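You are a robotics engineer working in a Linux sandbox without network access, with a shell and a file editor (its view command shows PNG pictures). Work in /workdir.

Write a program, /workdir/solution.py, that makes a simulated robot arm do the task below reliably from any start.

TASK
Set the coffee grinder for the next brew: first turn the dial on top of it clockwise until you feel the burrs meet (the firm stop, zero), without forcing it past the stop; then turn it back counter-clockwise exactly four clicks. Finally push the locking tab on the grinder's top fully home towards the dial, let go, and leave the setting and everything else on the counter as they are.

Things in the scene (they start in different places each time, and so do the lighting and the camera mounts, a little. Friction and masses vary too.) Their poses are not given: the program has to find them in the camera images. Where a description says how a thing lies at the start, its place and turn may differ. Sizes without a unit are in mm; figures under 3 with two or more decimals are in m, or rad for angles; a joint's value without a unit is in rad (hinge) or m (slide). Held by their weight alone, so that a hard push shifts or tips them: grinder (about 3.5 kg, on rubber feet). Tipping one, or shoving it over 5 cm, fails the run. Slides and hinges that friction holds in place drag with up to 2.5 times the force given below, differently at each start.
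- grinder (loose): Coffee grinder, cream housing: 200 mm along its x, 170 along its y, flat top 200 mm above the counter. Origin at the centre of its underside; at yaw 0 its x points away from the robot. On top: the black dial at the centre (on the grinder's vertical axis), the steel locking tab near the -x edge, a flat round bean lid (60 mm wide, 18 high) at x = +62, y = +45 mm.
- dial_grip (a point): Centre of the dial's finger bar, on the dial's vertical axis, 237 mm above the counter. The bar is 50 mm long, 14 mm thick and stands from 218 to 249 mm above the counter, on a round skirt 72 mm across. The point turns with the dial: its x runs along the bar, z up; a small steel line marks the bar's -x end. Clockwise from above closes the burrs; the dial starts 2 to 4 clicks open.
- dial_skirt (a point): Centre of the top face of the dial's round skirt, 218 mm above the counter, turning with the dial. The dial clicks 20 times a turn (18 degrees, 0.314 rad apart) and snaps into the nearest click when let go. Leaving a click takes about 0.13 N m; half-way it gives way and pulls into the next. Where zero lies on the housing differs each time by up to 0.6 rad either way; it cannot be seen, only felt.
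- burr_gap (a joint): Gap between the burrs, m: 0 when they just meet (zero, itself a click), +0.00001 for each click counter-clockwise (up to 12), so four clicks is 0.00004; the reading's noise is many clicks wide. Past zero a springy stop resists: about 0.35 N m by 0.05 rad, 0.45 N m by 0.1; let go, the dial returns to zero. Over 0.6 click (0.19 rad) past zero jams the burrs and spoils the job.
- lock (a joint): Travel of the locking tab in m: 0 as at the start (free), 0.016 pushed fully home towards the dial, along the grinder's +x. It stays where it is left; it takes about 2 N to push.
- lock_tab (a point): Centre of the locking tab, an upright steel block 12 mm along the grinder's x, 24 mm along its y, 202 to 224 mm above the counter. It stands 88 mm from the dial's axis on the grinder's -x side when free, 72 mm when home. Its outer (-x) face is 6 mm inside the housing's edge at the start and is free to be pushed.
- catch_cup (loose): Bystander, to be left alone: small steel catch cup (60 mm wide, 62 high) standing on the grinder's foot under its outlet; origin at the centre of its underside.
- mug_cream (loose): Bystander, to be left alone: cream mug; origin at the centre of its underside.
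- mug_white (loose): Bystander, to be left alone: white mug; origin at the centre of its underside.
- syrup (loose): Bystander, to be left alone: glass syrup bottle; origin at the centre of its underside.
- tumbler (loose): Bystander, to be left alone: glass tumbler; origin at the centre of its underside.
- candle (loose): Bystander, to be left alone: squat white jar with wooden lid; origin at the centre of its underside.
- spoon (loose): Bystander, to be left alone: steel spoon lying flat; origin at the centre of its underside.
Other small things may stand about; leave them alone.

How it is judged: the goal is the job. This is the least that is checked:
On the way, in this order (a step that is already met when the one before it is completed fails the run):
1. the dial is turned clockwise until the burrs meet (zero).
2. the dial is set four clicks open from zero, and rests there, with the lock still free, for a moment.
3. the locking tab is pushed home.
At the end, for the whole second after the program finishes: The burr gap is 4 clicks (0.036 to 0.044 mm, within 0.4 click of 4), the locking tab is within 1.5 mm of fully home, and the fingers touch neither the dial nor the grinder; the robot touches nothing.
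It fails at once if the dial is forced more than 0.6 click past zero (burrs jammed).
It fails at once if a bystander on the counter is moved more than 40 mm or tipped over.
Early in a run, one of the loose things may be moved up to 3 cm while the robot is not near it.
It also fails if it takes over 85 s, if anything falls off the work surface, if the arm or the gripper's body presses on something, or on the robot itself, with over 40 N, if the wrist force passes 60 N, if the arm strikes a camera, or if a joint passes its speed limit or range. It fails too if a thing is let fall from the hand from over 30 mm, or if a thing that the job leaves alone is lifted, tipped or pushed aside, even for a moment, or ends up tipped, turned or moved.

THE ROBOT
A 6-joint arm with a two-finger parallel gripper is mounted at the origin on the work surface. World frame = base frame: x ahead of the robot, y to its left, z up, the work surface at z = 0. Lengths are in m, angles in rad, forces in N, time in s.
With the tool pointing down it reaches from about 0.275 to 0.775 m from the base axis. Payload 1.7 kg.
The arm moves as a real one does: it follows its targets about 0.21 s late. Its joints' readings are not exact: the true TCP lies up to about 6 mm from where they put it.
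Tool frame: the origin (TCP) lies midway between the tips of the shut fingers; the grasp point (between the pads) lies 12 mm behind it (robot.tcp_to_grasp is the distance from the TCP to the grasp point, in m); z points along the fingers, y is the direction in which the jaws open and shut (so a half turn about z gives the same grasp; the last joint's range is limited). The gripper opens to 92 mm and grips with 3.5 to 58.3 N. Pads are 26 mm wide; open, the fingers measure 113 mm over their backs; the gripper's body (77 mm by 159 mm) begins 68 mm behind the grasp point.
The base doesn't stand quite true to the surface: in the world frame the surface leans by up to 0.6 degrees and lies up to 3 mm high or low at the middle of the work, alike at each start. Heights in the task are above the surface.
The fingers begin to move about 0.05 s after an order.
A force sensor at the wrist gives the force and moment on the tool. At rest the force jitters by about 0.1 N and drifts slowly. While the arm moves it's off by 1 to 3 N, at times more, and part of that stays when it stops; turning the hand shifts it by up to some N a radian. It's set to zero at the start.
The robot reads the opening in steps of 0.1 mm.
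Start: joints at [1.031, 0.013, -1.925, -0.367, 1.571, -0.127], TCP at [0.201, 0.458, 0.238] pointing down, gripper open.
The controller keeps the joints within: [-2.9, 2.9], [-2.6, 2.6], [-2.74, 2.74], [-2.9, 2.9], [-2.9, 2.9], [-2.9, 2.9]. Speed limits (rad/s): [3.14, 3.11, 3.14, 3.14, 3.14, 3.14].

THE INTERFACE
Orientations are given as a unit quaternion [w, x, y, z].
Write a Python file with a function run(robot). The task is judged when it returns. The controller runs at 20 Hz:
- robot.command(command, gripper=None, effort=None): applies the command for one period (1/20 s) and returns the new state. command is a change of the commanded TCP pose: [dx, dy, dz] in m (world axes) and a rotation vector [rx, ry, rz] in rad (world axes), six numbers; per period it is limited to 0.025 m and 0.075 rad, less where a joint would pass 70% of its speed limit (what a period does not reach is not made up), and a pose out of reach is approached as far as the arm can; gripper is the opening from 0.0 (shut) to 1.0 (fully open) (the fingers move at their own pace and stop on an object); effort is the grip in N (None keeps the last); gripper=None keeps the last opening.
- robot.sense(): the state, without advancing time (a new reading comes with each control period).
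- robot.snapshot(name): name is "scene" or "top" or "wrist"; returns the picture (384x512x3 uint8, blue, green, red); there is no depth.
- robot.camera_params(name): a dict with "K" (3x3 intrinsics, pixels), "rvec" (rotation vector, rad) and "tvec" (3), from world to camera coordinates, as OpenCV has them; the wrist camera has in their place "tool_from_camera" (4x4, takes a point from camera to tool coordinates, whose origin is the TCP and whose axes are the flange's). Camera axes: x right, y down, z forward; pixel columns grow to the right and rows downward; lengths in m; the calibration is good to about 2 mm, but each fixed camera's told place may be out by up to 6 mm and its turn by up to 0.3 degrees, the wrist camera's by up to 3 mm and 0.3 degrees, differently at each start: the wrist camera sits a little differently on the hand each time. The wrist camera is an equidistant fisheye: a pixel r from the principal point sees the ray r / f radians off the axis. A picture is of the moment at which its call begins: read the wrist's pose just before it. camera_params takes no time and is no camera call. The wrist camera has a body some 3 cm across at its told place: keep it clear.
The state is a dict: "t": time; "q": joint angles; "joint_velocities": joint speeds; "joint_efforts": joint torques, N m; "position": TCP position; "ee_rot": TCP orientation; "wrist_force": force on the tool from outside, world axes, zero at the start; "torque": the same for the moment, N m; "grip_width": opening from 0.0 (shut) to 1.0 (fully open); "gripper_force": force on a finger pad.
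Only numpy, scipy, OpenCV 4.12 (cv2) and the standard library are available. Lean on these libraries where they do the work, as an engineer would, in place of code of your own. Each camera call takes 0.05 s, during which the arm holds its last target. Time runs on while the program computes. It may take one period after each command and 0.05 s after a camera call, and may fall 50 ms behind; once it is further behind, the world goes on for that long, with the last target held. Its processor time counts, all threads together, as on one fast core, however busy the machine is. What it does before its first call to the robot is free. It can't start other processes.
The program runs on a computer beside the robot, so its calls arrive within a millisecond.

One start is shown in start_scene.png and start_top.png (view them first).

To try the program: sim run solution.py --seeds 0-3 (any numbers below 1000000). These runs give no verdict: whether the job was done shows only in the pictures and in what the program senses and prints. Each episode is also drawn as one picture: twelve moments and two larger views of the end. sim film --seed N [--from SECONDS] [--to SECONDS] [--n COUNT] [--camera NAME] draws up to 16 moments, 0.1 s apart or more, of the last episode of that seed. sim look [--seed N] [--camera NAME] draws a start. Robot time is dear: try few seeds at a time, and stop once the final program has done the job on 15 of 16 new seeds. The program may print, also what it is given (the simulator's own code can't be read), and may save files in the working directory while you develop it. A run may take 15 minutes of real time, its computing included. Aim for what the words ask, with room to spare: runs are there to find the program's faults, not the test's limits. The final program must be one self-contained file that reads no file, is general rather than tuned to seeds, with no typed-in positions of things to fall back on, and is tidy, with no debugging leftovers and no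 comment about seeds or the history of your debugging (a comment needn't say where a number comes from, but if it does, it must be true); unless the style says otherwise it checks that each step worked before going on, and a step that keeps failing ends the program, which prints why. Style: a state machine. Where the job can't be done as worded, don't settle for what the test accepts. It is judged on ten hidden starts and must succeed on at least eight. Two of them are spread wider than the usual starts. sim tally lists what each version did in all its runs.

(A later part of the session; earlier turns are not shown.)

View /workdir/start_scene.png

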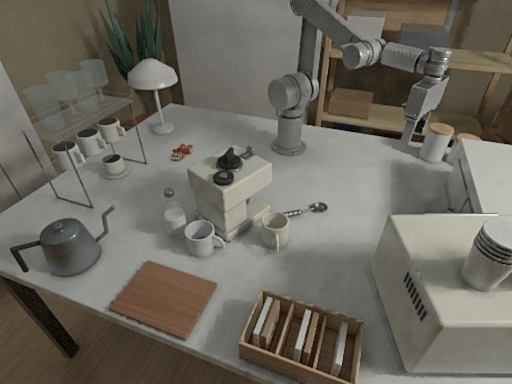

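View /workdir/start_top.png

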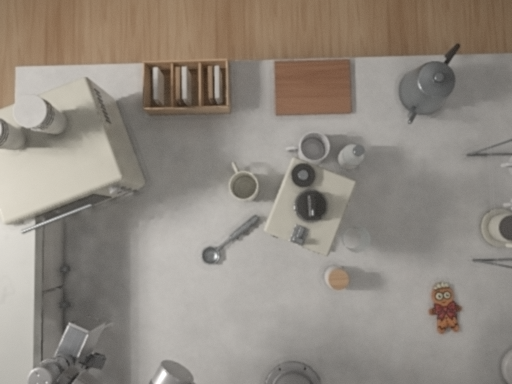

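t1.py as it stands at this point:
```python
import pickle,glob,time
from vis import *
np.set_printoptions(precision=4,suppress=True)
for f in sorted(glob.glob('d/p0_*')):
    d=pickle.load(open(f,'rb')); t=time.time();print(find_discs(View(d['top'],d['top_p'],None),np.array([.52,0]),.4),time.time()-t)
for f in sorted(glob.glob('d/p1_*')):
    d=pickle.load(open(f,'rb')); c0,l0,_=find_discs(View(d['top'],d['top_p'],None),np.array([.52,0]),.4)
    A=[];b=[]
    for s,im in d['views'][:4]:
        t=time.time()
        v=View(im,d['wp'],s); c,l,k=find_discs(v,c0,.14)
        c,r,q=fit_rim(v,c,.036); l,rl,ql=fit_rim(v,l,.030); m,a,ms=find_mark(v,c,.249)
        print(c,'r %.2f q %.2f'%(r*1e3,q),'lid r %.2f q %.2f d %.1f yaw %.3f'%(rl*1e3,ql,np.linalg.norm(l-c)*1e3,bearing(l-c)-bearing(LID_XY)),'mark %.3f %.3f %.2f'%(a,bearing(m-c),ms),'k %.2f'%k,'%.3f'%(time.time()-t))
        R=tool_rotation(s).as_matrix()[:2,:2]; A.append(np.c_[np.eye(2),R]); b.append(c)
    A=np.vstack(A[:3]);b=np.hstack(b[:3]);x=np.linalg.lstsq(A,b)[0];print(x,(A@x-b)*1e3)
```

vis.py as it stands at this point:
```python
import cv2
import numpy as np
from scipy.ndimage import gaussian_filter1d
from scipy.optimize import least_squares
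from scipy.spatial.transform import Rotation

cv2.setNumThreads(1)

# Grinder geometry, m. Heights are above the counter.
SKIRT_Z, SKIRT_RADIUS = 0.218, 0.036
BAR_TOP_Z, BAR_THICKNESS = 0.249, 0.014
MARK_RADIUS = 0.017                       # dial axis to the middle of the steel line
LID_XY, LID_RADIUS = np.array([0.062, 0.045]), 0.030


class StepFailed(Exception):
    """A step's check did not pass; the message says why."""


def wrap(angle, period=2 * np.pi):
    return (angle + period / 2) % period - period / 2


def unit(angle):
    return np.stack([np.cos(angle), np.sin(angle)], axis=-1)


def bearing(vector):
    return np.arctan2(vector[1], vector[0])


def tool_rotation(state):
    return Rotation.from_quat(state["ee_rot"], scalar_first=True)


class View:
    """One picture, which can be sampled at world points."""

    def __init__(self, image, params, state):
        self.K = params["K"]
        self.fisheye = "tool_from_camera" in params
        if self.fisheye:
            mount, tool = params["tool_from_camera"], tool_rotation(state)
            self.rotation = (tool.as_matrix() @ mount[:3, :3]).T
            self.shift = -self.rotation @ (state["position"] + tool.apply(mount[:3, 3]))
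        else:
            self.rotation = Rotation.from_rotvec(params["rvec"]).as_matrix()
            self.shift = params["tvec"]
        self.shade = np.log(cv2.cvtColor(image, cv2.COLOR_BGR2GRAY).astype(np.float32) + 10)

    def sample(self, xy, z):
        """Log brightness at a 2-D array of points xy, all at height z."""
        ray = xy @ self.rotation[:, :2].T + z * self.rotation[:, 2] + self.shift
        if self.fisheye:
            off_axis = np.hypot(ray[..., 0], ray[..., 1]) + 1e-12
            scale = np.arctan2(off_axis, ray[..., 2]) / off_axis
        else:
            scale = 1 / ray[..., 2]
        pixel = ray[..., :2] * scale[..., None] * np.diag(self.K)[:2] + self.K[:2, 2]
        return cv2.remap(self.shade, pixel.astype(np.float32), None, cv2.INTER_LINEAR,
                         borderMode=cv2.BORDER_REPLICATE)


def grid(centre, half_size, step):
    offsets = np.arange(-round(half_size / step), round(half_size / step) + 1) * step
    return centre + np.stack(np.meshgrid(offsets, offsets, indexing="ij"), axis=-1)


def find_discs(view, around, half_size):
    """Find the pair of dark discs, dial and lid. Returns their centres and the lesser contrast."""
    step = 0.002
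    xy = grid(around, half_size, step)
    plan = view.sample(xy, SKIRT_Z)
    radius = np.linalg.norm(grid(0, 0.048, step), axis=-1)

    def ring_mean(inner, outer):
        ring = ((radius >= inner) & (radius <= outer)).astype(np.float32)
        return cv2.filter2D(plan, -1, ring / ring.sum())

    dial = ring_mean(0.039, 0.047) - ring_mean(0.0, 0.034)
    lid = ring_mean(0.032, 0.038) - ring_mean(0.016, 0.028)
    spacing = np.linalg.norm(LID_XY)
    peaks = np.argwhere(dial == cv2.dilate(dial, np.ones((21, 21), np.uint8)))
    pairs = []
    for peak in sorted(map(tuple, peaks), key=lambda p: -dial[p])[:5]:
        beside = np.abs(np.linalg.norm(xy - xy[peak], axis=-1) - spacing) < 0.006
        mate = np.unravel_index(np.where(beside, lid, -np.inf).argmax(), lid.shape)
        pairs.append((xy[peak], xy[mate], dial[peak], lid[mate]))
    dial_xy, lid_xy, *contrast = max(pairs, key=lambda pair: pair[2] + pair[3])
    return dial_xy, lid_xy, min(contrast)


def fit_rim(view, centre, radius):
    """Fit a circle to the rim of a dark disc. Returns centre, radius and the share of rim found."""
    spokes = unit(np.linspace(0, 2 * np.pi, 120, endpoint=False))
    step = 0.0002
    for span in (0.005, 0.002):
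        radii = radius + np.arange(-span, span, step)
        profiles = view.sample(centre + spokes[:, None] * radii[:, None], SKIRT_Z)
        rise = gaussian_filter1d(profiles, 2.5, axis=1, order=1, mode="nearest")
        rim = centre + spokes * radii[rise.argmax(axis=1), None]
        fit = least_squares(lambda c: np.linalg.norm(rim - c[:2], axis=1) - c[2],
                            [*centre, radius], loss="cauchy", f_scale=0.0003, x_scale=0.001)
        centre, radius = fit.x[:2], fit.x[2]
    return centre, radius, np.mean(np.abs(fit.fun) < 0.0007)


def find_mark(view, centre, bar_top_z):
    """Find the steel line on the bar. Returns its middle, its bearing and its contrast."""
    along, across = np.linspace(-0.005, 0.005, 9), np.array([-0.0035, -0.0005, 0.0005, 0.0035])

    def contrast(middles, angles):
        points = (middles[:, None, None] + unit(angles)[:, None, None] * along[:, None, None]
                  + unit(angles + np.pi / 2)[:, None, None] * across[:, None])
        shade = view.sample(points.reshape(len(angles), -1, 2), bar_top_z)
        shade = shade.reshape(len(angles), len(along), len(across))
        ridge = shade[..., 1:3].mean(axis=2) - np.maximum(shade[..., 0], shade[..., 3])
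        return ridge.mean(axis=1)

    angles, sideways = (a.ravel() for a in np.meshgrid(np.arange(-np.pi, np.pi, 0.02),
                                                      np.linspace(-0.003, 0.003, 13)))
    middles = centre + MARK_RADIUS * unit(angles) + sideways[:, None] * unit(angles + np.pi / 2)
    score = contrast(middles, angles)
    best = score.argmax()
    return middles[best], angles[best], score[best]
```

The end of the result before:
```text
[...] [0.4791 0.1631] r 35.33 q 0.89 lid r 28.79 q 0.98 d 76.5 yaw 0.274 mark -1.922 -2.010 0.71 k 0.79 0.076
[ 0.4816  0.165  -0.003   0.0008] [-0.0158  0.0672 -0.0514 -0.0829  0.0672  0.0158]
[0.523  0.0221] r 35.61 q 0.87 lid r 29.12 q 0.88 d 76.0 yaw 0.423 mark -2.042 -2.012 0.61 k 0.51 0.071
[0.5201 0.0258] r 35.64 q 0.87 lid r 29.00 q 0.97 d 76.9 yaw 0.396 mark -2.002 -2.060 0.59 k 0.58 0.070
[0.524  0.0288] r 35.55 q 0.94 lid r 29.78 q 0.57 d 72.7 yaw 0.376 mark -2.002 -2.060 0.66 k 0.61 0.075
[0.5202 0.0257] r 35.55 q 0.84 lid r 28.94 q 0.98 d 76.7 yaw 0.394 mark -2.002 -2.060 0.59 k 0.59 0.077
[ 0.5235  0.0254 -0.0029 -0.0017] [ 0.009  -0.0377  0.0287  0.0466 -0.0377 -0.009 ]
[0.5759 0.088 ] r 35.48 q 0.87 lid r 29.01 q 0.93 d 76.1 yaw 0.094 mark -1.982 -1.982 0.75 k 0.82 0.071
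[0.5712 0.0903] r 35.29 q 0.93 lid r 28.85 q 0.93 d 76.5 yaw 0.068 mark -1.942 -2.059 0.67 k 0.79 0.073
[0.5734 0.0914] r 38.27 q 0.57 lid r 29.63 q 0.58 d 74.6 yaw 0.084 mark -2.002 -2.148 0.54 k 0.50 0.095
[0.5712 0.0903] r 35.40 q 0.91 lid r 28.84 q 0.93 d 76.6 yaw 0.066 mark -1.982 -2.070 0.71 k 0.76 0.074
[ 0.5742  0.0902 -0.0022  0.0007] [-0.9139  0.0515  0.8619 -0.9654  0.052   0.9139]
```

```bash
cd /workdir; python3 - <<'E'
s=open('vis.py').read()
old=s[s.index("def fit_rim"):s.index("def find_mark")]
new='''def fit_rim(view, centre, radius):
    """Fit a circle to the rim of a dark disc. Returns centre, radius and the share of rim found."""
    spokes = unit(np.linspace(0, 2 * np.pi, 90, endpoint=False))
    centres = grid(centre, 0.005, 0.0005).reshape(-1, 1, 2)
    rise = (view.sample(centres + spokes * (radius + 0.0007), SKIRT_Z)
            - view.sample(centres + spokes * (radius - 0.0017), SKIRT_Z))
    centre = centres[np.clip(rise, -0.2, 0.2).sum(axis=1).argmax(), 0]

    radii = radius + np.arange(-0.0025, 0.0015, 0.0002)
    profiles = view.sample(centre + spokes[:, None] * radii[:, None], SKIRT_Z)
    rise = gaussian_filter1d(profiles, 2.5, axis=1, order=1, mode="nearest")
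    rim = centre + spokes * radii[rise.argmax(axis=1), None]
    fit = least_squares(lambda c: np.linalg.norm(rim - c[:2], axis=1) - c[2],
                        [*centre, radius], loss="cauchy", f_scale=0.0003, x_scale=0.001)
    return fit.x[:2], fit.x[2], np.mean(np.abs(fit.fun) < 0.0005)


'''
open('vis.py','w').write(s.replace(old,new))
E
python3 t1.py | tail -15
(cat vis.py; cat <<'E'
import pickle
def down(y): return Rotation.from_euler('z',y)*Rotation.from_euler('x',np.pi)
def yaw_of(s): return bearing(tool_rotation(s).apply([1,0,0]))
LOG=[]
class Arm:
    def __init__(s,r):
        s.r=r; s.s=r.sense(); s.p=s.s['position'].copy(); s.yaw=yaw_of(s.s); s.tag=''
    def step(s,d=(0,0,0),w=0,**kw):
        s.s=s.r.command(np.r_[d,0,0,w],**kw); s.p=s.p+d; s.yaw+=w
        LOG.append((s.tag,s.p.copy(),s.yaw,s.s)); return s.s
    def go(s,p,yaw,v=.25,w=1.,settle=10,**kw):
        dp=np.array(p)-s.p; dy=yaw-s.yaw
        n=int(max(np.linalg.norm(dp)/v,abs(dy)/w,.2)*1.5*20)+1
        u=np.linspace(0,1,n+1); u=np.diff(u*u*(3-2*u))
        for k in u: s.step(dp*k,dy*k,**kw)
        for k in range(settle): s.step()
        return s.s
    def rest(s,n,**kw):
        return np.mean([np.r_[st['wrist_force'],st['torque']] for st in [s.step(**kw) for _ in range(n)]],0)
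    def w(s): return np.r_[s.s['wrist_force'],s.s['torque']]
def run(robot):
    c,l,k=find_discs(View(robot.snapshot('top'),robot.camera_params('top'),None),np.array([.52,0]),.4)
    gy=bearing(l-c)-bearing(LID_XY); a=Arm(robot); wp=robot.camera_params('wrist'); az=bearing(c)
    a.go(a.p+[0,0,.09],a.yaw,settle=0)
    A=[];C=[];M=[];ims=[]
    def look():
        s=robot.sense(); im=robot.snapshot('wrist'); ims.append((s,im)); return View(im,wp,s)
    for dy in (-1,.2,1.4):
        s=a.go([*c,.32],az+dy,settle=12); v=look()
        cc,ll,k=find_discs(v,c,.14); cc,r,q=fit_rim(v,cc,.036); m,an,ms=find_mark(v,cc,.249)
        if dy==.2: ll,_,_=fit_rim(v,ll,.0295); gy=bearing(ll-cc)-bearing(LID_XY)
        A.append(np.c_[np.eye(2),tool_rotation(s).as_matrix()[:2,:2]]);C.append(cc);M.append(m); print(cc,r,q,an,ms)
    A=np.vstack(A); x=np.linalg.lstsq(A,np.hstack(C))[0]; m=np.linalg.lstsq(A,np.hstack(M))[0]
    c=x[:2]; bar=bearing(m[:2]-c); print(x,A@x-np.hstack(C),m,bar,np.linalg.norm(m[:2]-c))
    y=az+.35+wrap(bar-az-.35,np.pi)
    a.go([*c,.27],y,gripper=.4,settle=4); a.go([*c,.232],y,v=.06)
    a.tag='touch'; b=a.rest(6)
    for i in range(80):
        a.step([0,0,-.0003])
        if a.w()[2]-b[2]>2.5: break
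    z=a.s['position'][2]; print('touch',z)
    a.step([0,0,.003]); a.go([*c,z+.006],y)
    a.tag='grip'; b=a.rest(6); a.rest(16,gripper=0,effort=8); print(a.rest(6)-b,a.s['grip_width']*92)
    a.rest(10,effort=35);  print(a.rest(6)-b,a.s['grip_width']*92)
    a.tag='cw'
    for i in range(170):
        a.step(w=-.01)
        if a.w()[5]-b[5]>.3 or np.linalg.norm((a.w()-b)[:3])>10: break
    ys=yaw_of(a.s); print('stop',ys-y,a.w()-b)
    a.tag='back'; a.step(w=.03)
    for i in range(8): a.step(w=.01)
    a.rest(10)
    a.tag='rel0'; a.rest(14,gripper=.4); look(); a.rest(14,gripper=0)
    a.tag='ccw'
    n=round((ys+.06+1.257-a.yaw)/.0125)
    for i in range(n): a.step(w=.0125)
    a.rest(10); a.tag='rel'; a.rest(14,gripper=.4); look()
    a.go([*c,.28],a.yaw); look()
    a.tag='tab'; u=unit(gy)
    a.go([*(c-u*.125),.28],gy,gripper=0); a.go([*(c-u*.125),z-.009],gy,v=.08); look()
    a.tag='push'; b=a.rest(6)
    for i in range(260):
        a.step([*(u*.0002),0])
        if -(a.w()-b)[:2]@u>7.5: break
    print('push',(a.s['position'][:2]-c)@u,a.w()-b)
    a.step([*(-u*.002),0]); a.rest(8); look()
    a.go(a.p-[*(u*.01),0],gy); a.go([*a.p[:2],.3],gy); look()
    pickle.dump(dict(log=LOG,ims=ims,wp=wp,c=c,gy=gy,z=z),open('d/p2_%.3f.pkl'%c[0],'wb'))
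E
) > probe2.py; sim run probe2.py --seeds 0-1
```

```text
[0.4833 0.1623] r 35.44 q 0.84 lid r 28.88 q 0.94 d 75.8 yaw 0.304 mark -1.922 -1.892 0.81 k 0.83 0.088
[0.479  0.1635] r 35.25 q 0.86 lid r 28.87 q 0.98 d 76.5 yaw 0.275 mark -1.942 -2.000 0.60 k 0.80 0.081
[0.48   0.1677] r 35.29 q 0.96 lid r 29.83 q 0.38 d 72.9 yaw 0.250 mark -1.902 -1.990 0.87 k 0.47 0.081
[0.4791 0.1631] r 35.36 q 0.86 lid r 28.76 q 0.97 d 76.6 yaw 0.274 mark -1.922 -2.010 0.72 k 0.79 0.112
[ 0.4816  0.165  -0.003   0.0008] [-0.0181  0.0447 -0.0266 -0.0628  0.0447  0.0181]
[0.523  0.0221] r 35.60 q 0.74 lid r 29.14 q 0.80 d 76.1 yaw 0.424 mark -2.042 -2.012 0.61 k 0.51 0.076
[0.5201 0.0258] r 35.61 q 0.84 lid r 29.01 q 0.99 d 76.9 yaw 0.395 mark -2.002 -2.060 0.59 k 0.58 0.076
[0.524  0.0287] r 35.54 q 0.86 lid r 29.16 q 0.60 d 74.6 yaw 0.384 mark -2.002 -2.060 0.66 k 0.61 0.078
[0.5203 0.0257] r 35.53 q 0.74 lid r 28.93 q 0.97 d 76.7 yaw 0.395 mark -2.002 -2.060 0.59 k 0.59 0.078
[ 0.5235  0.0254 -0.0029 -0.0017] [-0.0038 -0.0491  0.0529  0.0453 -0.0491  0.0038]
[0.576  0.0881] r 35.46 q 0.76 lid r 29.02 q 0.91 d 76.0 yaw 0.093 mark -1.982 -1.982 0.75 k 0.82 0.092
[0.5712 0.0903] r 35.31 q 0.88 lid r 28.85 q 0.93 d 76.5 yaw 0.068 mark -1.942 -2.059 0.67 k 0.79 0.077
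[0.5732 0.0952] r 35.38 q 0.96 lid r 29.75 q 0.50 d 72.7 yaw 0.043 mark -1.962 -2.050 0.63 k 0.50 0.077
[0.5712 0.0903] r 35.40 q 0.87 lid r 28.83 q 0.91 d 76.6 yaw 0.066 mark -1.982 -2.070 0.71 k 0.76 0.106
[ 0.5746  0.0917 -0.0036  0.0011] [ 0.0126  0.066  -0.0786 -0.0534  0.066  -0.0127]
seed 0: ran (49.33 s, 0.13 s of it while the program computed)
  peaks (forces smoothed over 0.04 s; joint_speed as a share of its limit): {'wrist_N': 15.95, 'joint_speed': 0.3}
  printed:
    [0.47888028 0.16630135] 0.03524359103500462 0.9555555555555556 -1.861592653589792 0.8452869
    [0.47945566 0.16291567] 0.03530062980217973 0.8444444444444444 -1.901592653589792 0.5701511
    [0.48279465 0.16199521] 0.03545722199074112 0.8444444444444444 -1.941592653589792 0.76189435
    [ 0.48169476  0.16493217 -0.0030194   0.00067077] [ 4.70978488e-05  1.22225084e-05 -5.27853961e-05 -6.05173377e-05
      5.68754727e-06  4.82948293e-05] [ 0.47577032  0.1495485  -0.00363183  0.00145841] -1.9384029730483872 0.016485028366467702
    touch 0.21896454110934702
    [-1.22442847  0.35860549  0.32994495 -0.03755424  0.18685699  0.05555477] 14.161235588427235
    [ 0.18319151  0.03459959 -1.02880087 -0.12838563 -0.18316297  0.06982073] 13.917076354144006
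    stop -0.9785081306119549 [ 4.79830922 -3.84903351 -3.3607068  -0.66029439 -1.12778965  0.34288398]
    push -0.09068633711542257 [-8.46498808e+00 -3.68606845e+00  6.28600653e+00 -5.92391323e-01
      1.51226257e+00 -5.32057939e-03]
seed 1: ran (48.48 s, 0.13 s of it while the program computed)
  peaks (forces smoothed over 0.04 s; joint_speed as a share of its limit): {'wrist_N': 16.43, 'joint_speed': 0.31}
  printed:
    [0.5231488  0.02871651] 0.03559933078655766 0.9111111111111111 -2.041592653589792 0.64157295
    [0.52013361 0.02633214] 0.03558149339296865 0.8333333333333334 -2.061592653589792 0.61440873
    [0.52148185 0.02276372] 0.035584803884687044 0.7222222222222222 -1.981592653589792 0.6188066
    [ 0.52344262  0.02542017 -0.00288867 -0.00169202] [-3.81731482e-05  3.48917799e-05  8.45073098e-05 -1.19846075e-05
     -4.63341616e-05 -2.29071724e-05] [ 0.51579838  0.01054229 -0.00325874 -0.00138838] -2.045421953123781 0.01672678560998993
    touch 0.22024791789953468
    [-0.08485726 -0.3794348  -0.46196649 -0.1408543  -0.0475104   0.05527683] 14.283315205568849
    [ 1.25976664 -0.90816785 -1.92943633 -0.30667918 -0.421257    0.05968452] 13.917076354144006
    stop -0.8705774524912369 [ 6.7825566  -4.69705941 -5.67970895 -1.07563546 -1.74294973 -0.07609924]
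    push -0.09072584164029047 [-10.00759461  -0.93114016   6.37870595  -0.1009574    1.96238193
       0.06960867]
seed 0 drawn, picture: /workdir/pics/film_13_0.png
seed 1 drawn, picture: /workdir/pics/film_13_1.png
2 run
```

```bash
cd /workdir; python3 -c "import matplotlib; print(matplotlib.__version__)"; cat > pl.py <<'E'
import cv2,numpy as np
def plot(series,W=1800,H=260,x=None,marks=(),title=''):
    im=np.full((H,W,3),255,'u1'); lo=min(np.min(s) for s in series); hi=max(np.max(s) for s in series)+1e-9
    x=np.arange(len(series[0])) if x is None else np.asarray(x); X=lambda v:(60+(v-x.min())/(x.max()-x.min())*(W-70))
    Y=lambda v:(H-10-(np.asarray(v)-lo)/(hi-lo)*(H-25))
    st=10**np.floor(np.log10((hi-lo)/3)); st*=(5 if (hi-lo)/st>20 else 2 if (hi-lo)/st>9 else 1)
    for v in np.arange(np.ceil(lo/st)*st,hi,st):
        cv2.line(im,(60,int(Y(v))),(W,int(Y(v))),(215,215,215)); cv2.putText(im,'%.3g'%round(v,6),(2,int(Y(v))+4),0,.4,(0,0,0))
    for xv,t in marks: cv2.line(im,(int(X(xv)),0),(int(X(xv)),H),(150,150,150)); cv2.putText(im,t,(int(X(xv))+2,24),0,.45,(0,0,0))
    for s,c in zip(series,[(0,0,220),(0,160,0),(220,0,0),(0,0,0)]):
        cv2.polylines(im,[np.c_[X(x),Y(s)].astype('i')],False,c,1,cv2.LINE_AA)
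    cv2.putText(im,title,(70,12),0,.5,(0,0,0)); return im
E
cat > t2.py <<'E'
import pickle,glob
from vis import *; from pl import plot
ims=[]
for f in sorted(glob.glob('d/p2_*')):
    d=pickle.load(open(f,'rb')); L=[l for l in d['log'] if l[0]]
    t=np.array([l[3]['t'] for l in L]); F=np.array([l[3]['wrist_force'] for l in L]); T=np.array([l[3]['torque'] for l in L])
    mk=[(t[i],L[i][0]) for i in range(len(L)) if i==0 or L[i][0]!=L[i-1][0]]
    P=np.array([l[3]['position']-l[1] for l in L])*1e3
    y=np.array([bearing(tool_rotation(l[3]).apply([1,0,0])) for l in L])
    ims+=[plot(F.T,x=t,marks=mk,title='F'),plot([T[:,2]],x=t,marks=mk,title='Tz'),plot(P.T.clip(-3,3),x=t,marks=mk,title='perr',H=160),plot([y,[l[2] for l in L]],x=t,marks=mk,H=140)]
cv2.imwrite('v.png',np.vstack(ims))
E
python3 t2.py
```

View /workdir/v.png

View /workdir/pics/film_13_0.png

```text
Traceback (most recent call last):
  File "<string>", line 1, in <module>
    import matplotlib; print(matplotlib.__version__)
    ^^^^^^^^^^^^^^^^^
ModuleNotFoundError: No module named 'matplotlib'
```

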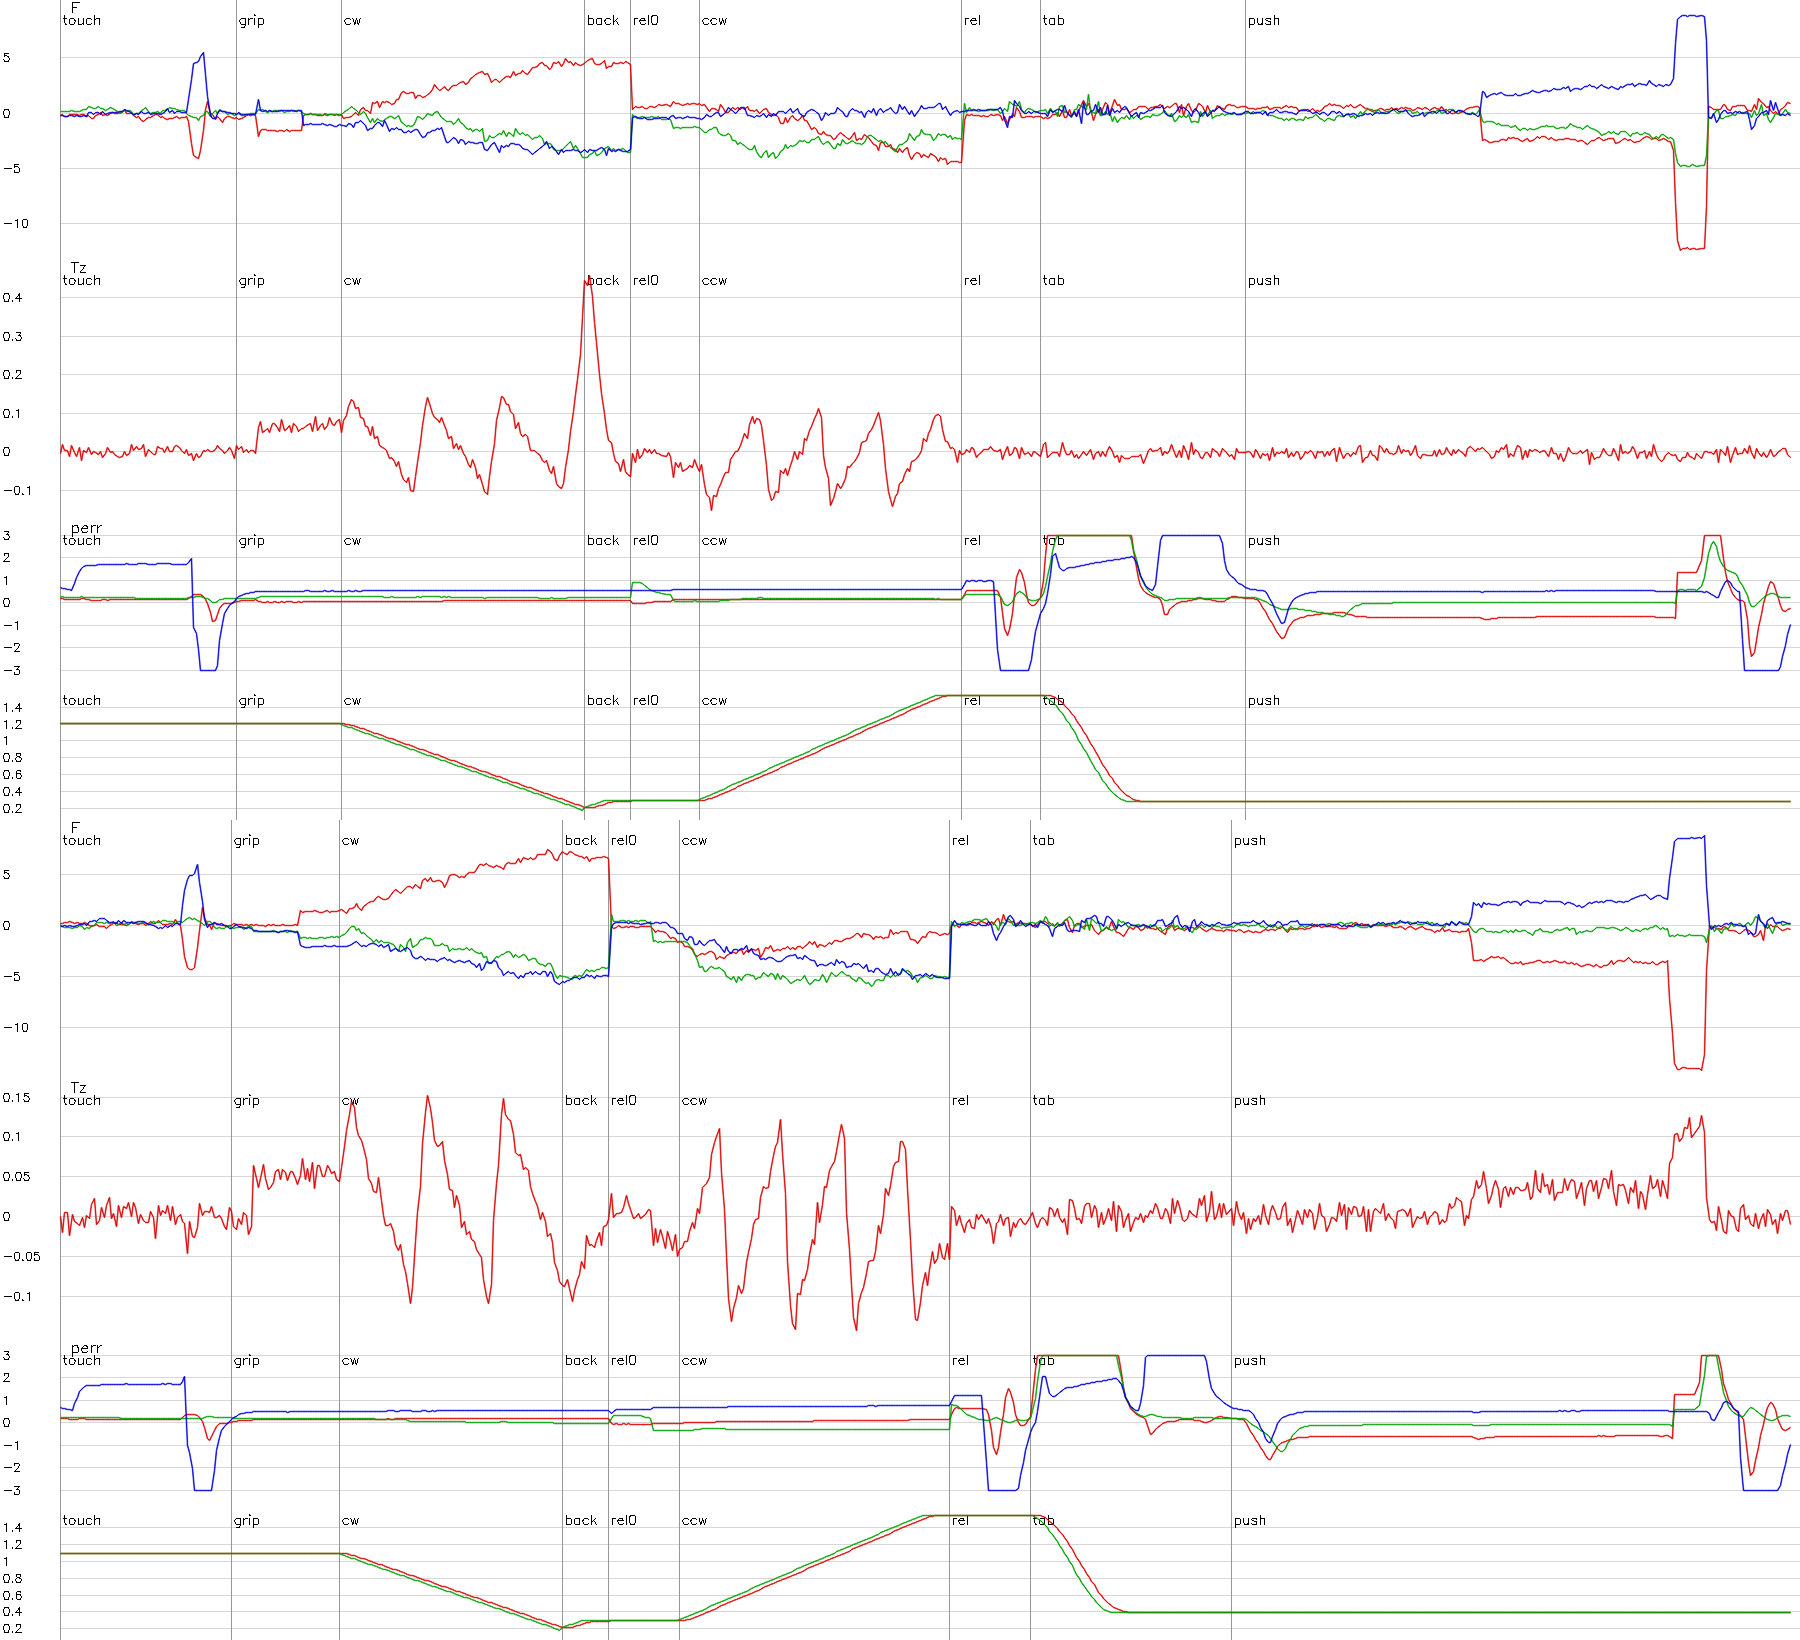

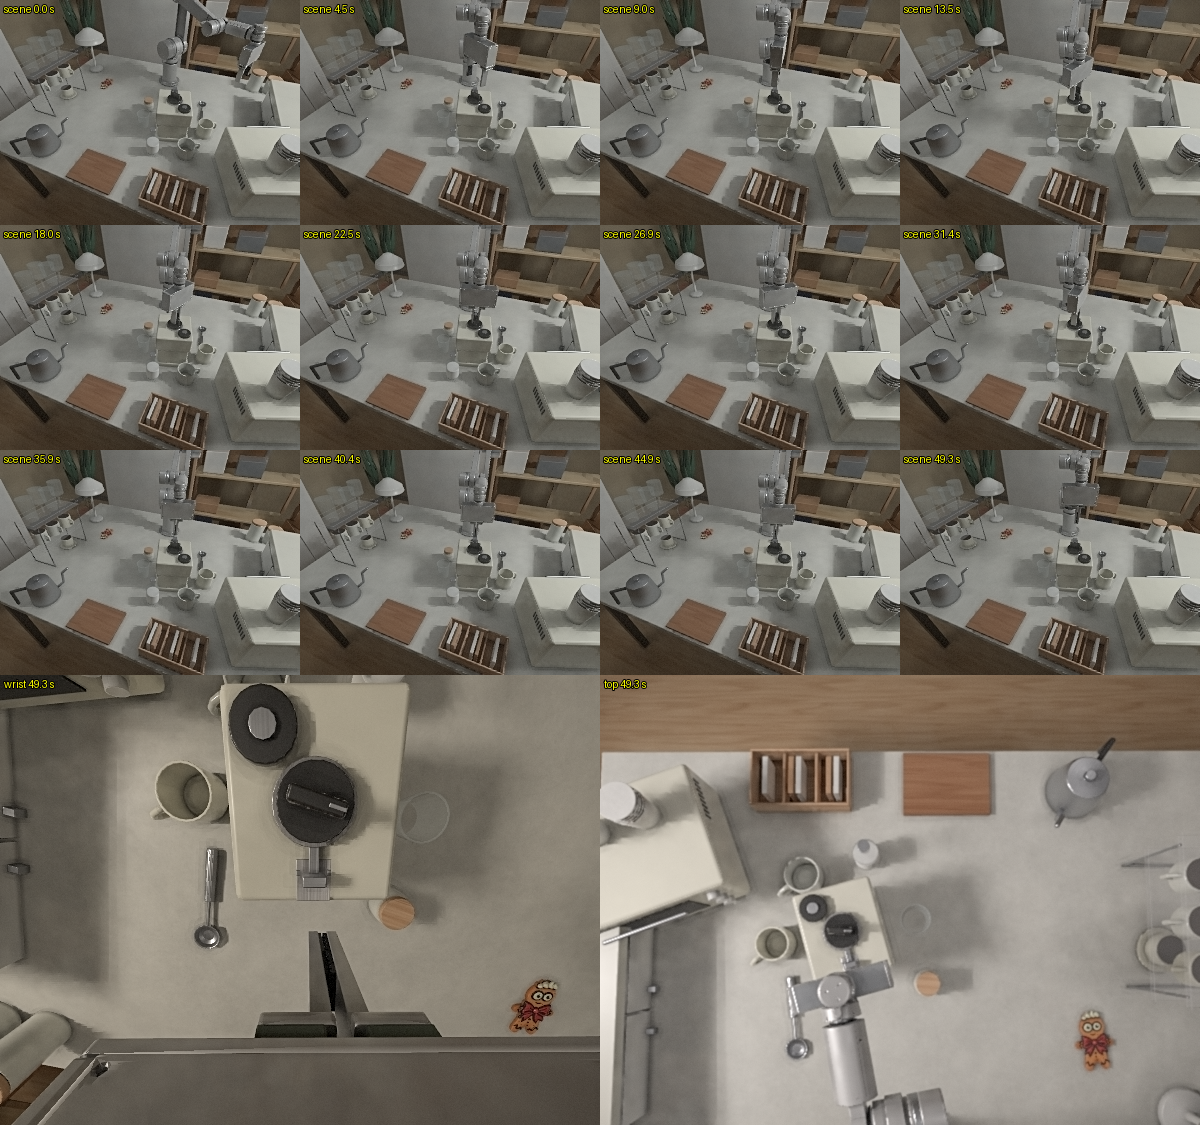

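```bash
cd /workdir; cat > t3.py <<'E'
import pickle,glob
from vis import *
np.set_printoptions(precision=2,suppress=True,linewidth=200)
d=pickle.load(open(sorted(glob.glob('d/p2_*'))[0],'rb')); L=d['log']; c=d['c']; u=unit(d['gy'])
def show(i):
    tag,p,y,s=L[i]; print(tag,'%.2f'%s['t'],(p-[*c,d['z']])*1e3,(s['position']-[*c,d['z']])*1e3,'%.3f %.3f'%(y,bearing(tool_rotation(s).apply([1,0,0]))),s['wrist_force'],'%.3f'%s['torque'][2],s['q']*1e3, '%.1f %.1f'%(s['grip_width']*92,s['gripper_force']))
idx=lambda t:[i for i,l in enumerate(L) if l[0]==t]
I=idx('touch'); k=np.argmin([L[i][1][2] for i in I]); [show(i) for i in I[k-4:k+14]];print()
[show(i) for i in idx('cw')[-16:]+idx('back')+idx('rel0')[:3]];print()
I=idx('push'); k=np.argmax([L[i][1][:2]@u for i in I]); [show(i) for i in I[k-5:k+18]]
print([ (round((L[i][3]['position'][:2]-c)@u*1e3,1),round(-L[i][3]['wrist_force'][:2]@u,1)) for i in I[k-84:k-74]])
ims=[im for s,im in d['ims'][3:]]
cv2.imwrite('v.png',np.vstack([np.hstack(ims[:3]),np.hstack(ims[3:6])]))
E
python3 t3.py | sed 's/np.float64//g'
```

View /workdir/v.png

```text
touch 14.28 [-0.    0.   -0.76] [0.13 0.19 0.94] 1.203 1.203 [-0.44  0.26  0.05] 0.003 [  205.76    66.68 -1933.63  -429.43  1570.63  -997.45] 36.7 0.0
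touch 14.33 [-0.    0.   -1.06] [0.13 0.19 0.65] 1.203 1.203 [-0.38  0.21  0.07] -0.004 [  205.76    67.09 -1934.22  -430.45  1570.63  -997.45] 36.7 0.0
touch 14.38 [-0.    0.   -1.36] [0.13 0.19 0.34] 1.203 1.203 [-0.35 -0.01  0.01] 0.007 [  205.76    67.52 -1934.82  -431.48  1570.63  -997.44] 36.7 0.0
touch 14.43 [-0.    0.   -1.66] [0.16 0.2  0.1 ] 1.203 1.203 [-0.76 -0.24  1.27] -0.009 [  205.76    67.91 -1935.37  -432.58  1570.63  -997.44] 36.7 0.7
touch 14.48 [-0.    0.   -1.96] [0.27 0.23 0.  ] 1.203 1.203 [-2.73 -0.29  3.01] -0.005 [  205.77    68.19 -1935.77  -433.74  1570.63  -997.44] 36.7 1.5
touch 14.53 [-0.    0.    1.04] [ 0.34  0.24 -0.06] 1.203 1.203 [-3.81 -0.43  4.49] -0.022 [  205.77    68.34 -1936.12  -434.68  1570.63  -997.43] 36.7 2.2
touch 14.58 [-0.    0.    1.31] [ 0.36  0.25 -0.08] 1.203 1.203 [-4.06 -0.42  4.55] -0.006 [  205.77    68.37 -1936.24  -434.93  1570.63  -997.43] 36.7 2.3
touch 14.63 [-0.    0.    2.02] [ 0.35  0.25 -0.08] 1.203 1.203 [-4.12 -0.64  4.63] -0.014 [  205.78    68.36 -1936.24  -434.93  1570.63  -997.44] 36.7 2.3
touch 14.68 [-0.    0.    2.99] [ 0.33  0.25 -0.09] 1.203 1.203 [-3.42 -0.33  5.14] -0.012 [  205.78    68.35 -1936.21  -434.8   1570.63  -997.44] 36.7 2.6
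touch 14.73 [-0.    0.    4.05] [ 0.25  0.22 -0.07] 1.203 1.203 [-1.61 -0.26  5.45] 0.002 [  205.77    68.35 -1935.65  -433.52  1570.62  -997.44] 36.7 2.7
touch 14.78 [-0.    0.    5.02] [0.15 0.2  0.05] 1.203 1.203 [0.31 0.15 3.49] -0.001 [  205.76    68.38 -1934.29  -430.87  1570.62  -997.46] 36.7 1.7
touch 14.83 [-0.    0.    5.72] [-0.03  0.16  0.18] 1.203 1.203 [1.08 0.12 1.47] 0.004 [  205.76    68.4  -1932.51  -427.25  1570.62  -997.45] 36.9 0.8
touch 14.88 [-0.  0.  6.] [-0.45  0.07  0.33] 1.203 1.203 [-0.04 -0.3  -0.19] 0.001 [  205.76    67.9  -1930.79  -422.55  1570.63  -997.44] 36.7 0.1
touch 14.93 [-0.  0.  6.] [-0.82 -0.01  0.81] 1.203 1.203 [-0.14 -0.03 -0.49] -0.001 [  205.75    66.66 -1929.39  -418.42  1570.63  -997.45] 36.7 0.0
touch 14.98 [-0.  0.  6.] [-0.78  0.01  1.89] 1.203 1.203 [-0.58  0.24 -0.46] 0.006 [  205.77    64.99 -1927.93  -416.05  1570.64  -997.45] 36.7 0.0
touch 15.03 [-0.  0.  6.] [-0.51  0.06  3.19] 1.203 1.203 [-0.31 -0.08  0.01] 0.015 [  205.76    63.3  -1926.39  -414.54  1570.64  -997.45] 36.7 0.0
touch 15.08 [-0.  0.  6.] [-0.26  0.12  4.32] 1.203 1.203 [-0.51  0.3   0.2 ] 0.008 [  205.77    61.9  -1925.07  -413.39  1570.63  -997.44] 36.7 0.0
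touch 15.13 [-0.  0.  6.] [-0.1   0.15  5.09] 1.203 1.203 [-0.84  0.18  0.15] 0.002 [  205.77    60.9  -1924.16  -412.53  1570.64  -997.45] 36.7 0.0

cw 21.93 [-0.  0.  6.] [0.1  0.19 6.54] 0.333 0.373 [ 4.31 -2.75 -2.56] -0.024 [  205.84    58.92 -1922.34  -410.32  1570.47  -167.6 ] 13.9 34.9
cw 21.98 [-0.  0.  6.] [0.1  0.19 6.54] 0.323 0.363 [ 3.94 -2.79 -3.19] -0.050 [  205.83    58.92 -1922.34  -410.33  1570.47  -157.6 ] 13.9 34.9
cw 22.03 [-0.  0.  6.] [0.1  0.2  6.54] 0.313 0.353 [ 4.13 -2.85 -3.04] -0.057 [  205.84    58.92 -1922.34  -410.32  1570.51  -147.6 ] 13.9 34.9
cw 22.08 [-0.  0.  6.] [0.1  0.2  6.54] 0.303 0.343 [ 4.54 -3.27 -3.08] -0.039 [  205.83    58.91 -1922.34  -410.32  1570.5   -137.59] 13.9 34.9
cw 22.13 [-0.  0.  6.] [0.09 0.2  6.53] 0.293 0.333 [ 4.45 -3.35 -3.51] -0.084 [  205.83    58.92 -1922.35  -410.33  1570.51  -127.57] 13.9 34.9
cw 22.18 [-0.  0.  6.] [0.1  0.19 6.53] 0.283 0.323 [ 4.63 -3.4  -3.74] -0.090 [  205.83    58.92 -1922.35  -410.33  1570.5   -117.52] 13.9 34.9
cw 22.23 [-0.  0.  6.] [0.1  0.2  6.53] 0.273 0.313 [ 4.25 -3.34 -3.28] -0.095 [  205.83    58.92 -1922.34  -410.33  1570.5   -107.48] 13.9 34.9
cw 22.28 [-0.  0.  6.] [0.1  0.19 6.54] 0.263 0.303 [ 4.46 -3.18 -3.55] -0.083 [  205.83    58.91 -1922.35  -410.32  1570.5    -97.54] 13.9 34.9
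cw 22.33 [-0.  0.  6.] [0.1  0.2  6.53] 0.253 0.294 [ 4.93 -3.01 -3.41] -0.041 [  205.83    58.92 -1922.35  -410.32  1570.51   -87.67] 13.9 34.9
cw 22.38 [-0.  0.  6.] [0.09 0.2  6.54] 0.243 0.284 [ 4.61 -2.71 -3.43] 0.005 [  205.84    58.91 -1922.35  -410.32  1570.51   -77.82] 13.9 34.9
cw 22.43 [-0.  0.  6.] [0.09 0.21 6.53] 0.233 0.274 [ 4.68 -2.61 -3.35] 0.053 [  205.84    58.92 -1922.35  -410.33  1570.53   -67.98] 13.9 34.9
cw 22.48 [-0.  0.  6.] [0.09 0.22 6.53] 0.223 0.264 [ 4.27 -3.18 -3.29] 0.105 [  205.85    58.92 -1922.35  -410.32  1570.59   -58.16] 13.9 34.9
cw 22.53 [-0.  0.  6.] [0.09 0.22 6.54] 0.213 0.254 [ 4.6  -2.93 -3.4 ] 0.148 [  205.84    58.91 -1922.34  -410.33  1570.59   -48.27] 13.9 34.9
cw 22.58 [-0.  0.  6.] [0.09 0.22 6.54] 0.203 0.244 [ 4.35 -3.24 -3.36] 0.186 [  205.85    58.91 -1922.34  -410.33  1570.59   -38.3 ] 13.9 34.9
cw 22.63 [-0.  0.  6.] [0.09 0.22 6.54] 0.193 0.234 [ 4.3  -3.7  -3.52] 0.253 [  205.84    58.92 -1922.34  -410.33  1570.58   -28.51] 13.9 34.9
cw 22.68 [-0.  0.  6.] [0.09 0.22 6.54] 0.183 0.225 [ 4.43 -4.   -3.46] 0.349 [  205.84    58.91 -1922.34  -410.32  1570.56   -18.84] 13.9 34.9
back 22.73 [-0.  0.  6.] [0.09 0.21 6.54] 0.213 0.215 [ 4.49 -4.   -3.33] 0.445 [  205.84    58.92 -1922.34  -410.33  1570.55    -9.42] 13.9 34.9
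back 22.78 [-0.  0.  6.] [0.09 0.21 6.54] 0.223 0.210 [ 4.72 -4.02 -3.55] 0.431 [  205.84    58.91 -1922.34  -410.33  1570.55    -4.21] 13.9 34.9
back 22.83 [-0.  0.  6.] [0.1  0.21 6.54] 0.233 0.210 [ 4.84 -3.77 -3.27] 0.459 [  205.84    58.92 -1922.34  -410.32  1570.55    -3.82] 13.9 34.9
back 22.88 [-0.  0.  6.] [0.09 0.21 6.53] 0.243 0.212 [ 4.9  -3.63 -3.37] 0.405 [  205.84    58.92 -1922.34  -410.33  1570.55    -5.7 ] 13.9 34.9
back 22.93 [-0.  0.  6.] [0.1  0.21 6.54] 0.253 0.217 [ 4.53 -3.42 -3.38] 0.336 [  205.84    58.92 -1922.34  -410.32  1570.55   -11.62] 13.9 34.9
back 22.98 [-0.  0.  6.] [0.09 0.21 6.53] 0.263 0.225 [ 4.38 -3.79 -3.4 ] 0.283 [  205.84    58.92 -1922.34  -410.33  1570.57   -18.92] 13.9 34.9
back 23.03 [-0.  0.  6.] [0.09 0.22 6.54] 0.273 0.233 [ 4.39 -3.77 -3.21] 0.200 [  205.84    58.92 -1922.34  -410.33  1570.57   -27.11] 13.9 34.9
back 23.08 [-0.  0.  6.] [0.09 0.22 6.54] 0.283 0.242 [ 4.47 -3.6  -3.16] 0.152 [  205.84    58.91 -1922.35  -410.33  1570.58   -35.91] 13.9 34.9
back 23.13 [-0.  0.  6.] [0.09 0.22 6.54] 0.293 0.251 [ 4.74 -3.22 -3.3 ] 0.098 [  205.84    58.91 -1922.34  -410.33  1570.58   -45.09] 13.9 34.9
back 23.18 [-0.  0.  6.] [0.1  0.21 6.54] 0.293 0.260 [ 4.08 -3.07 -3.84] 0.058 [  205.83    58.92 -1922.34  -410.33  1570.58   -54.5 ] 13.9 34.9
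back 23.23 [-0.  0.  6.] [0.09 0.21 6.53] 0.293 0.269 [ 4.24 -3.   -3.23] 0.028 [  205.83    58.92 -1922.34  -410.33  1570.58   -62.89] 13.9 34.9
back 23.28 [-0.  0.  6.] [0.09 0.21 6.53] 0.293 0.275 [ 4.2  -3.38 -3.49] 0.024 [  205.83    58.92 -1922.35  -410.32  1570.57   -69.43] 13.9 34.9
back 23.33 [-0.  0.  6.] [0.09 0.21 6.53] 0.293 0.280 [ 4.55 -3.2  -3.42] -0.004 [  205.84    58.92 -1922.35  -410.33  1570.57   -74.18] 13.9 34.9
back 23.38 [-0.  0.  6.] [0.09 0.21 6.53] 0.293 0.283 [ 4.45 -3.38 -3.47] -0.026 [  205.83    58.92 -1922.35  -410.32  1570.57   -77.51] 13.9 34.9
back 23.43 [-0.  0.  6.] [0.09 0.21 6.53] 0.293 0.286 [ 4.49 -3.31 -3.32] -0.032 [  205.83    58.92 -1922.35  -410.33  1570.57   -79.77] 13.9 34.9
back 23.48 [-0.  0.  6.] [0.1  0.21 6.54] 0.293 0.287 [ 4.56 -3.29 -3.39] -0.052 [  205.82    58.92 -1922.34  -410.33  1570.56   -81.28] 13.9 34.9
back 23.53 [-0.  0.  6.] [0.09 0.21 6.53] 0.293 0.288 [ 4.48 -3.23 -3.44] -0.020 [  205.84    58.92 -1922.35  -410.33  1570.56   -82.28] 13.9 34.9
back 23.58 [-0.  0.  6.] [0.09 0.21 6.54] 0.293 0.289 [ 4.67 -3.42 -3.48] -0.052 [  205.83    58.91 -1922.35  -410.32  1570.56   -82.95] 13.9 34.9
back 23.63 [-0.  0.  6.] [0.09 0.21 6.53] 0.293 0.289 [ 4.55 -3.59 -3.44] -0.061 [  205.83    58.92 -1922.35  -410.33  1570.56   -83.37] 13.9 34.9
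rel0 23.68 [-0.  0.  6.] [0.1  0.21 6.54] 0.293 0.289 [ 4.4  -3.53 -3.26] -0.065 [  205.82    58.91 -1922.34  -410.33  1570.56   -83.64] 13.9 34.9
rel0 23.73 [-0.  0.  6.] [-0.07  0.89  6.54] 0.293 0.290 [ 0.35 -0.14 -0.44] -0.006 [  205.92    58.89 -1922.35  -410.27  1573.46   -84.46] 19.7 0.0
rel0 23.78 [-0.  0.  6.] [-0.06  0.88  6.54] 0.293 0.291 [ 0.59 -0.39 -0.35] -0.028 [  205.91    58.88 -1922.35  -410.29  1573.45   -85.08] 29.5 0.0

push 45.33 [-87.46 -25.12  -9.  ] [-88.12 -25.12  -8.53] 0.280 0.280 [-2.32 -1.97  2.43] -0.022 [  189.31  -225.25 -2233.23  -437.04  1570.83   -90.35] 0.5 1.5
push 45.38 [-87.27 -25.07  -9.  ] [-87.93 -25.07  -8.52] 0.280 0.280 [-2.39 -2.11  2.61] -0.011 [  189.35  -224.52 -2232.67  -437.23  1570.83   -90.34] 0.5 1.5
push 45.43 [-87.08 -25.01  -9.  ] [-87.74 -25.01  -8.52] 0.280 0.280 [-2.54 -2.3   2.48] -0.002 [  189.4   -223.78 -2232.12  -437.41  1570.83   -90.35] 0.5 1.5
push 45.48 [-86.89 -24.96  -9.  ] [-87.54 -24.96  -8.52] 0.280 0.280 [-2.61 -2.23  2.6 ] -0.007 [  189.43  -223.05 -2231.56  -437.6   1570.83   -90.34] 0.5 1.5
push 45.53 [-86.69 -24.9   -9.  ] [-87.35 -24.91  -8.52] 0.280 0.280 [-3.41 -2.43  3.11] -0.010 [  189.47  -222.32 -2231.01  -437.75  1570.82   -90.15] 0.5 2.0
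push 45.58 [-86.5  -24.85  -9.  ] [-87.21 -24.88  -8.52] 0.280 0.280 [-8.05 -3.67  6.33] -0.009 [  189.54  -221.72 -2230.48  -437.72  1570.73   -90.11] 0.5 4.4
push 45.63 [-88.42 -25.4   -9.  ] [-87.11 -24.85  -8.52] 0.280 0.280 [-11.54  -4.46   8.44] -0.019 [  189.65  -221.27 -2230.09  -437.69  1570.54   -90.11] 0.5 6.3
push 45.68 [-88.42 -25.4   -9.  ] [-87.09 -24.84  -8.53] 0.280 0.280 [-12.38  -4.79   8.76] -0.026 [  189.72  -221.15 -2229.99  -437.68  1570.44   -90.11] 0.5 6.6
push 45.73 [-88.42 -25.4   -9.  ] [-87.09 -24.84  -8.53] 0.280 0.280 [-12.24  -4.72   8.87] -0.014 [  189.72  -221.16 -2229.99  -437.69  1570.44   -90.11] 0.5 6.6
push 45.78 [-88.42 -25.4   -9.  ] [-87.09 -24.84  -8.53] 0.280 0.280 [-12.29  -4.78   8.79] -0.014 [  189.71  -221.16 -2230.    -437.69  1570.44   -90.11] 0.5 6.6
push 45.83 [-88.42 -25.4   -9.  ] [-87.09 -24.84  -8.53] 0.280 0.280 [-12.16  -4.83   8.72] -0.003 [  189.72  -221.15 -2230.    -437.68  1570.45   -90.11] 0.5 6.6
push 45.88 [-88.42 -25.4   -9.  ] [-87.09 -24.84  -8.53] 0.280 0.280 [-12.31  -4.8    8.8 ] -0.014 [  189.73  -221.16 -2230.    -437.68  1570.44   -90.11] 0.5 6.6
push 45.93 [-88.42 -25.4   -9.  ] [-87.09 -24.84  -8.53] 0.280 0.280 [-12.27  -4.63   8.87] -0.016 [  189.72  -221.16 -2230.    -437.69  1570.44   -90.11] 0.5 6.6
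push 45.98 [-88.42 -25.4   -9.  ] [-87.09 -24.84  -8.53] 0.280 0.280 [-12.25  -4.77   8.83] -0.021 [  189.72  -221.16 -2230.    -437.68  1570.44   -90.12] 0.5 6.6
push 46.03 [-88.42 -25.4   -9.  ] [-87.09 -24.84  -8.53] 0.280 0.280 [-12.32  -4.84   8.75] -0.005 [  189.71  -221.16 -2230.    -437.68  1570.44   -90.11] 0.5 6.6
push 46.13 [-88.96 -25.55  -9.  ] [-87.09 -24.84  -8.53] 0.280 0.280 [-12.28  -4.75   8.85] -0.018 [  189.72  -221.16 -2230.    -437.68  1570.44   -90.11] 0.5 6.6
push 46.18 [-90.33 -25.95  -9.  ] [-87.09 -24.84  -8.53] 0.280 0.280 [-12.25  -4.75   8.74] 0.001 [  189.72  -221.15 -2230.    -437.68  1570.43   -90.11] 0.5 6.6
push 46.23 [-92.21 -26.48  -9.  ] [-87.16 -24.86  -8.52] 0.280 0.280 [-8.45 -3.8   6.52] -0.000 [  189.71  -221.49 -2230.27  -437.73  1570.45   -90.11] 0.5 4.7
push 46.28 [-94.25 -27.07  -9.  ] [-87.51 -24.9   -8.54] 0.280 0.280 [ 0.58 -0.4  -0.36] -0.003 [  189.72  -222.79 -2231.46  -437.78  1570.55   -90.11] 0.5 0.0
push 46.33 [-96.13 -27.61  -9.  ] [-88.29 -25.05  -8.64] 0.280 0.280 [ 0.46 -0.37 -0.52] -0.004 [  189.71  -225.62 -2234.09  -437.78  1570.54   -90.11] 0.5 0.0
push 46.38 [-97.5  -28.01  -9.  ] [-89.6  -25.3   -8.68] 0.280 0.280 [ 0.33 -0.14 -0.05] -0.007 [  189.72  -230.69 -2238.41  -437.56  1570.54   -90.11] 0.5 0.0
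push 46.43 [-98.04 -28.16  -9.  ] [-91.53 -25.67  -8.79] 0.280 0.280 [ 0.34  0.25 -0.84] 0.006 [  189.72  -237.56 -2243.65  -435.62  1570.54   -90.11] 0.5 0.0
push 46.48 [-98.04 -28.16  -9.  ] [-93.5  -26.05  -8.76] 0.280 0.280 [ 0.3   0.25 -0.55] -0.027 [  189.72  -244.9  -2248.8   -433.23  1570.54   -90.12] 0.5 0.0
[((-107.4), (-0.5)), ((-107.2), (-0.6)), ((-107.0), (-0.6)), ((-106.9), (2.6)), ((-106.7), (2.5)), ((-106.5), (2.6)), ((-106.3), (2.8)), ((-106.1), (2.7)), ((-105.9), (2.7)), ((-105.7), (2.8))]
```

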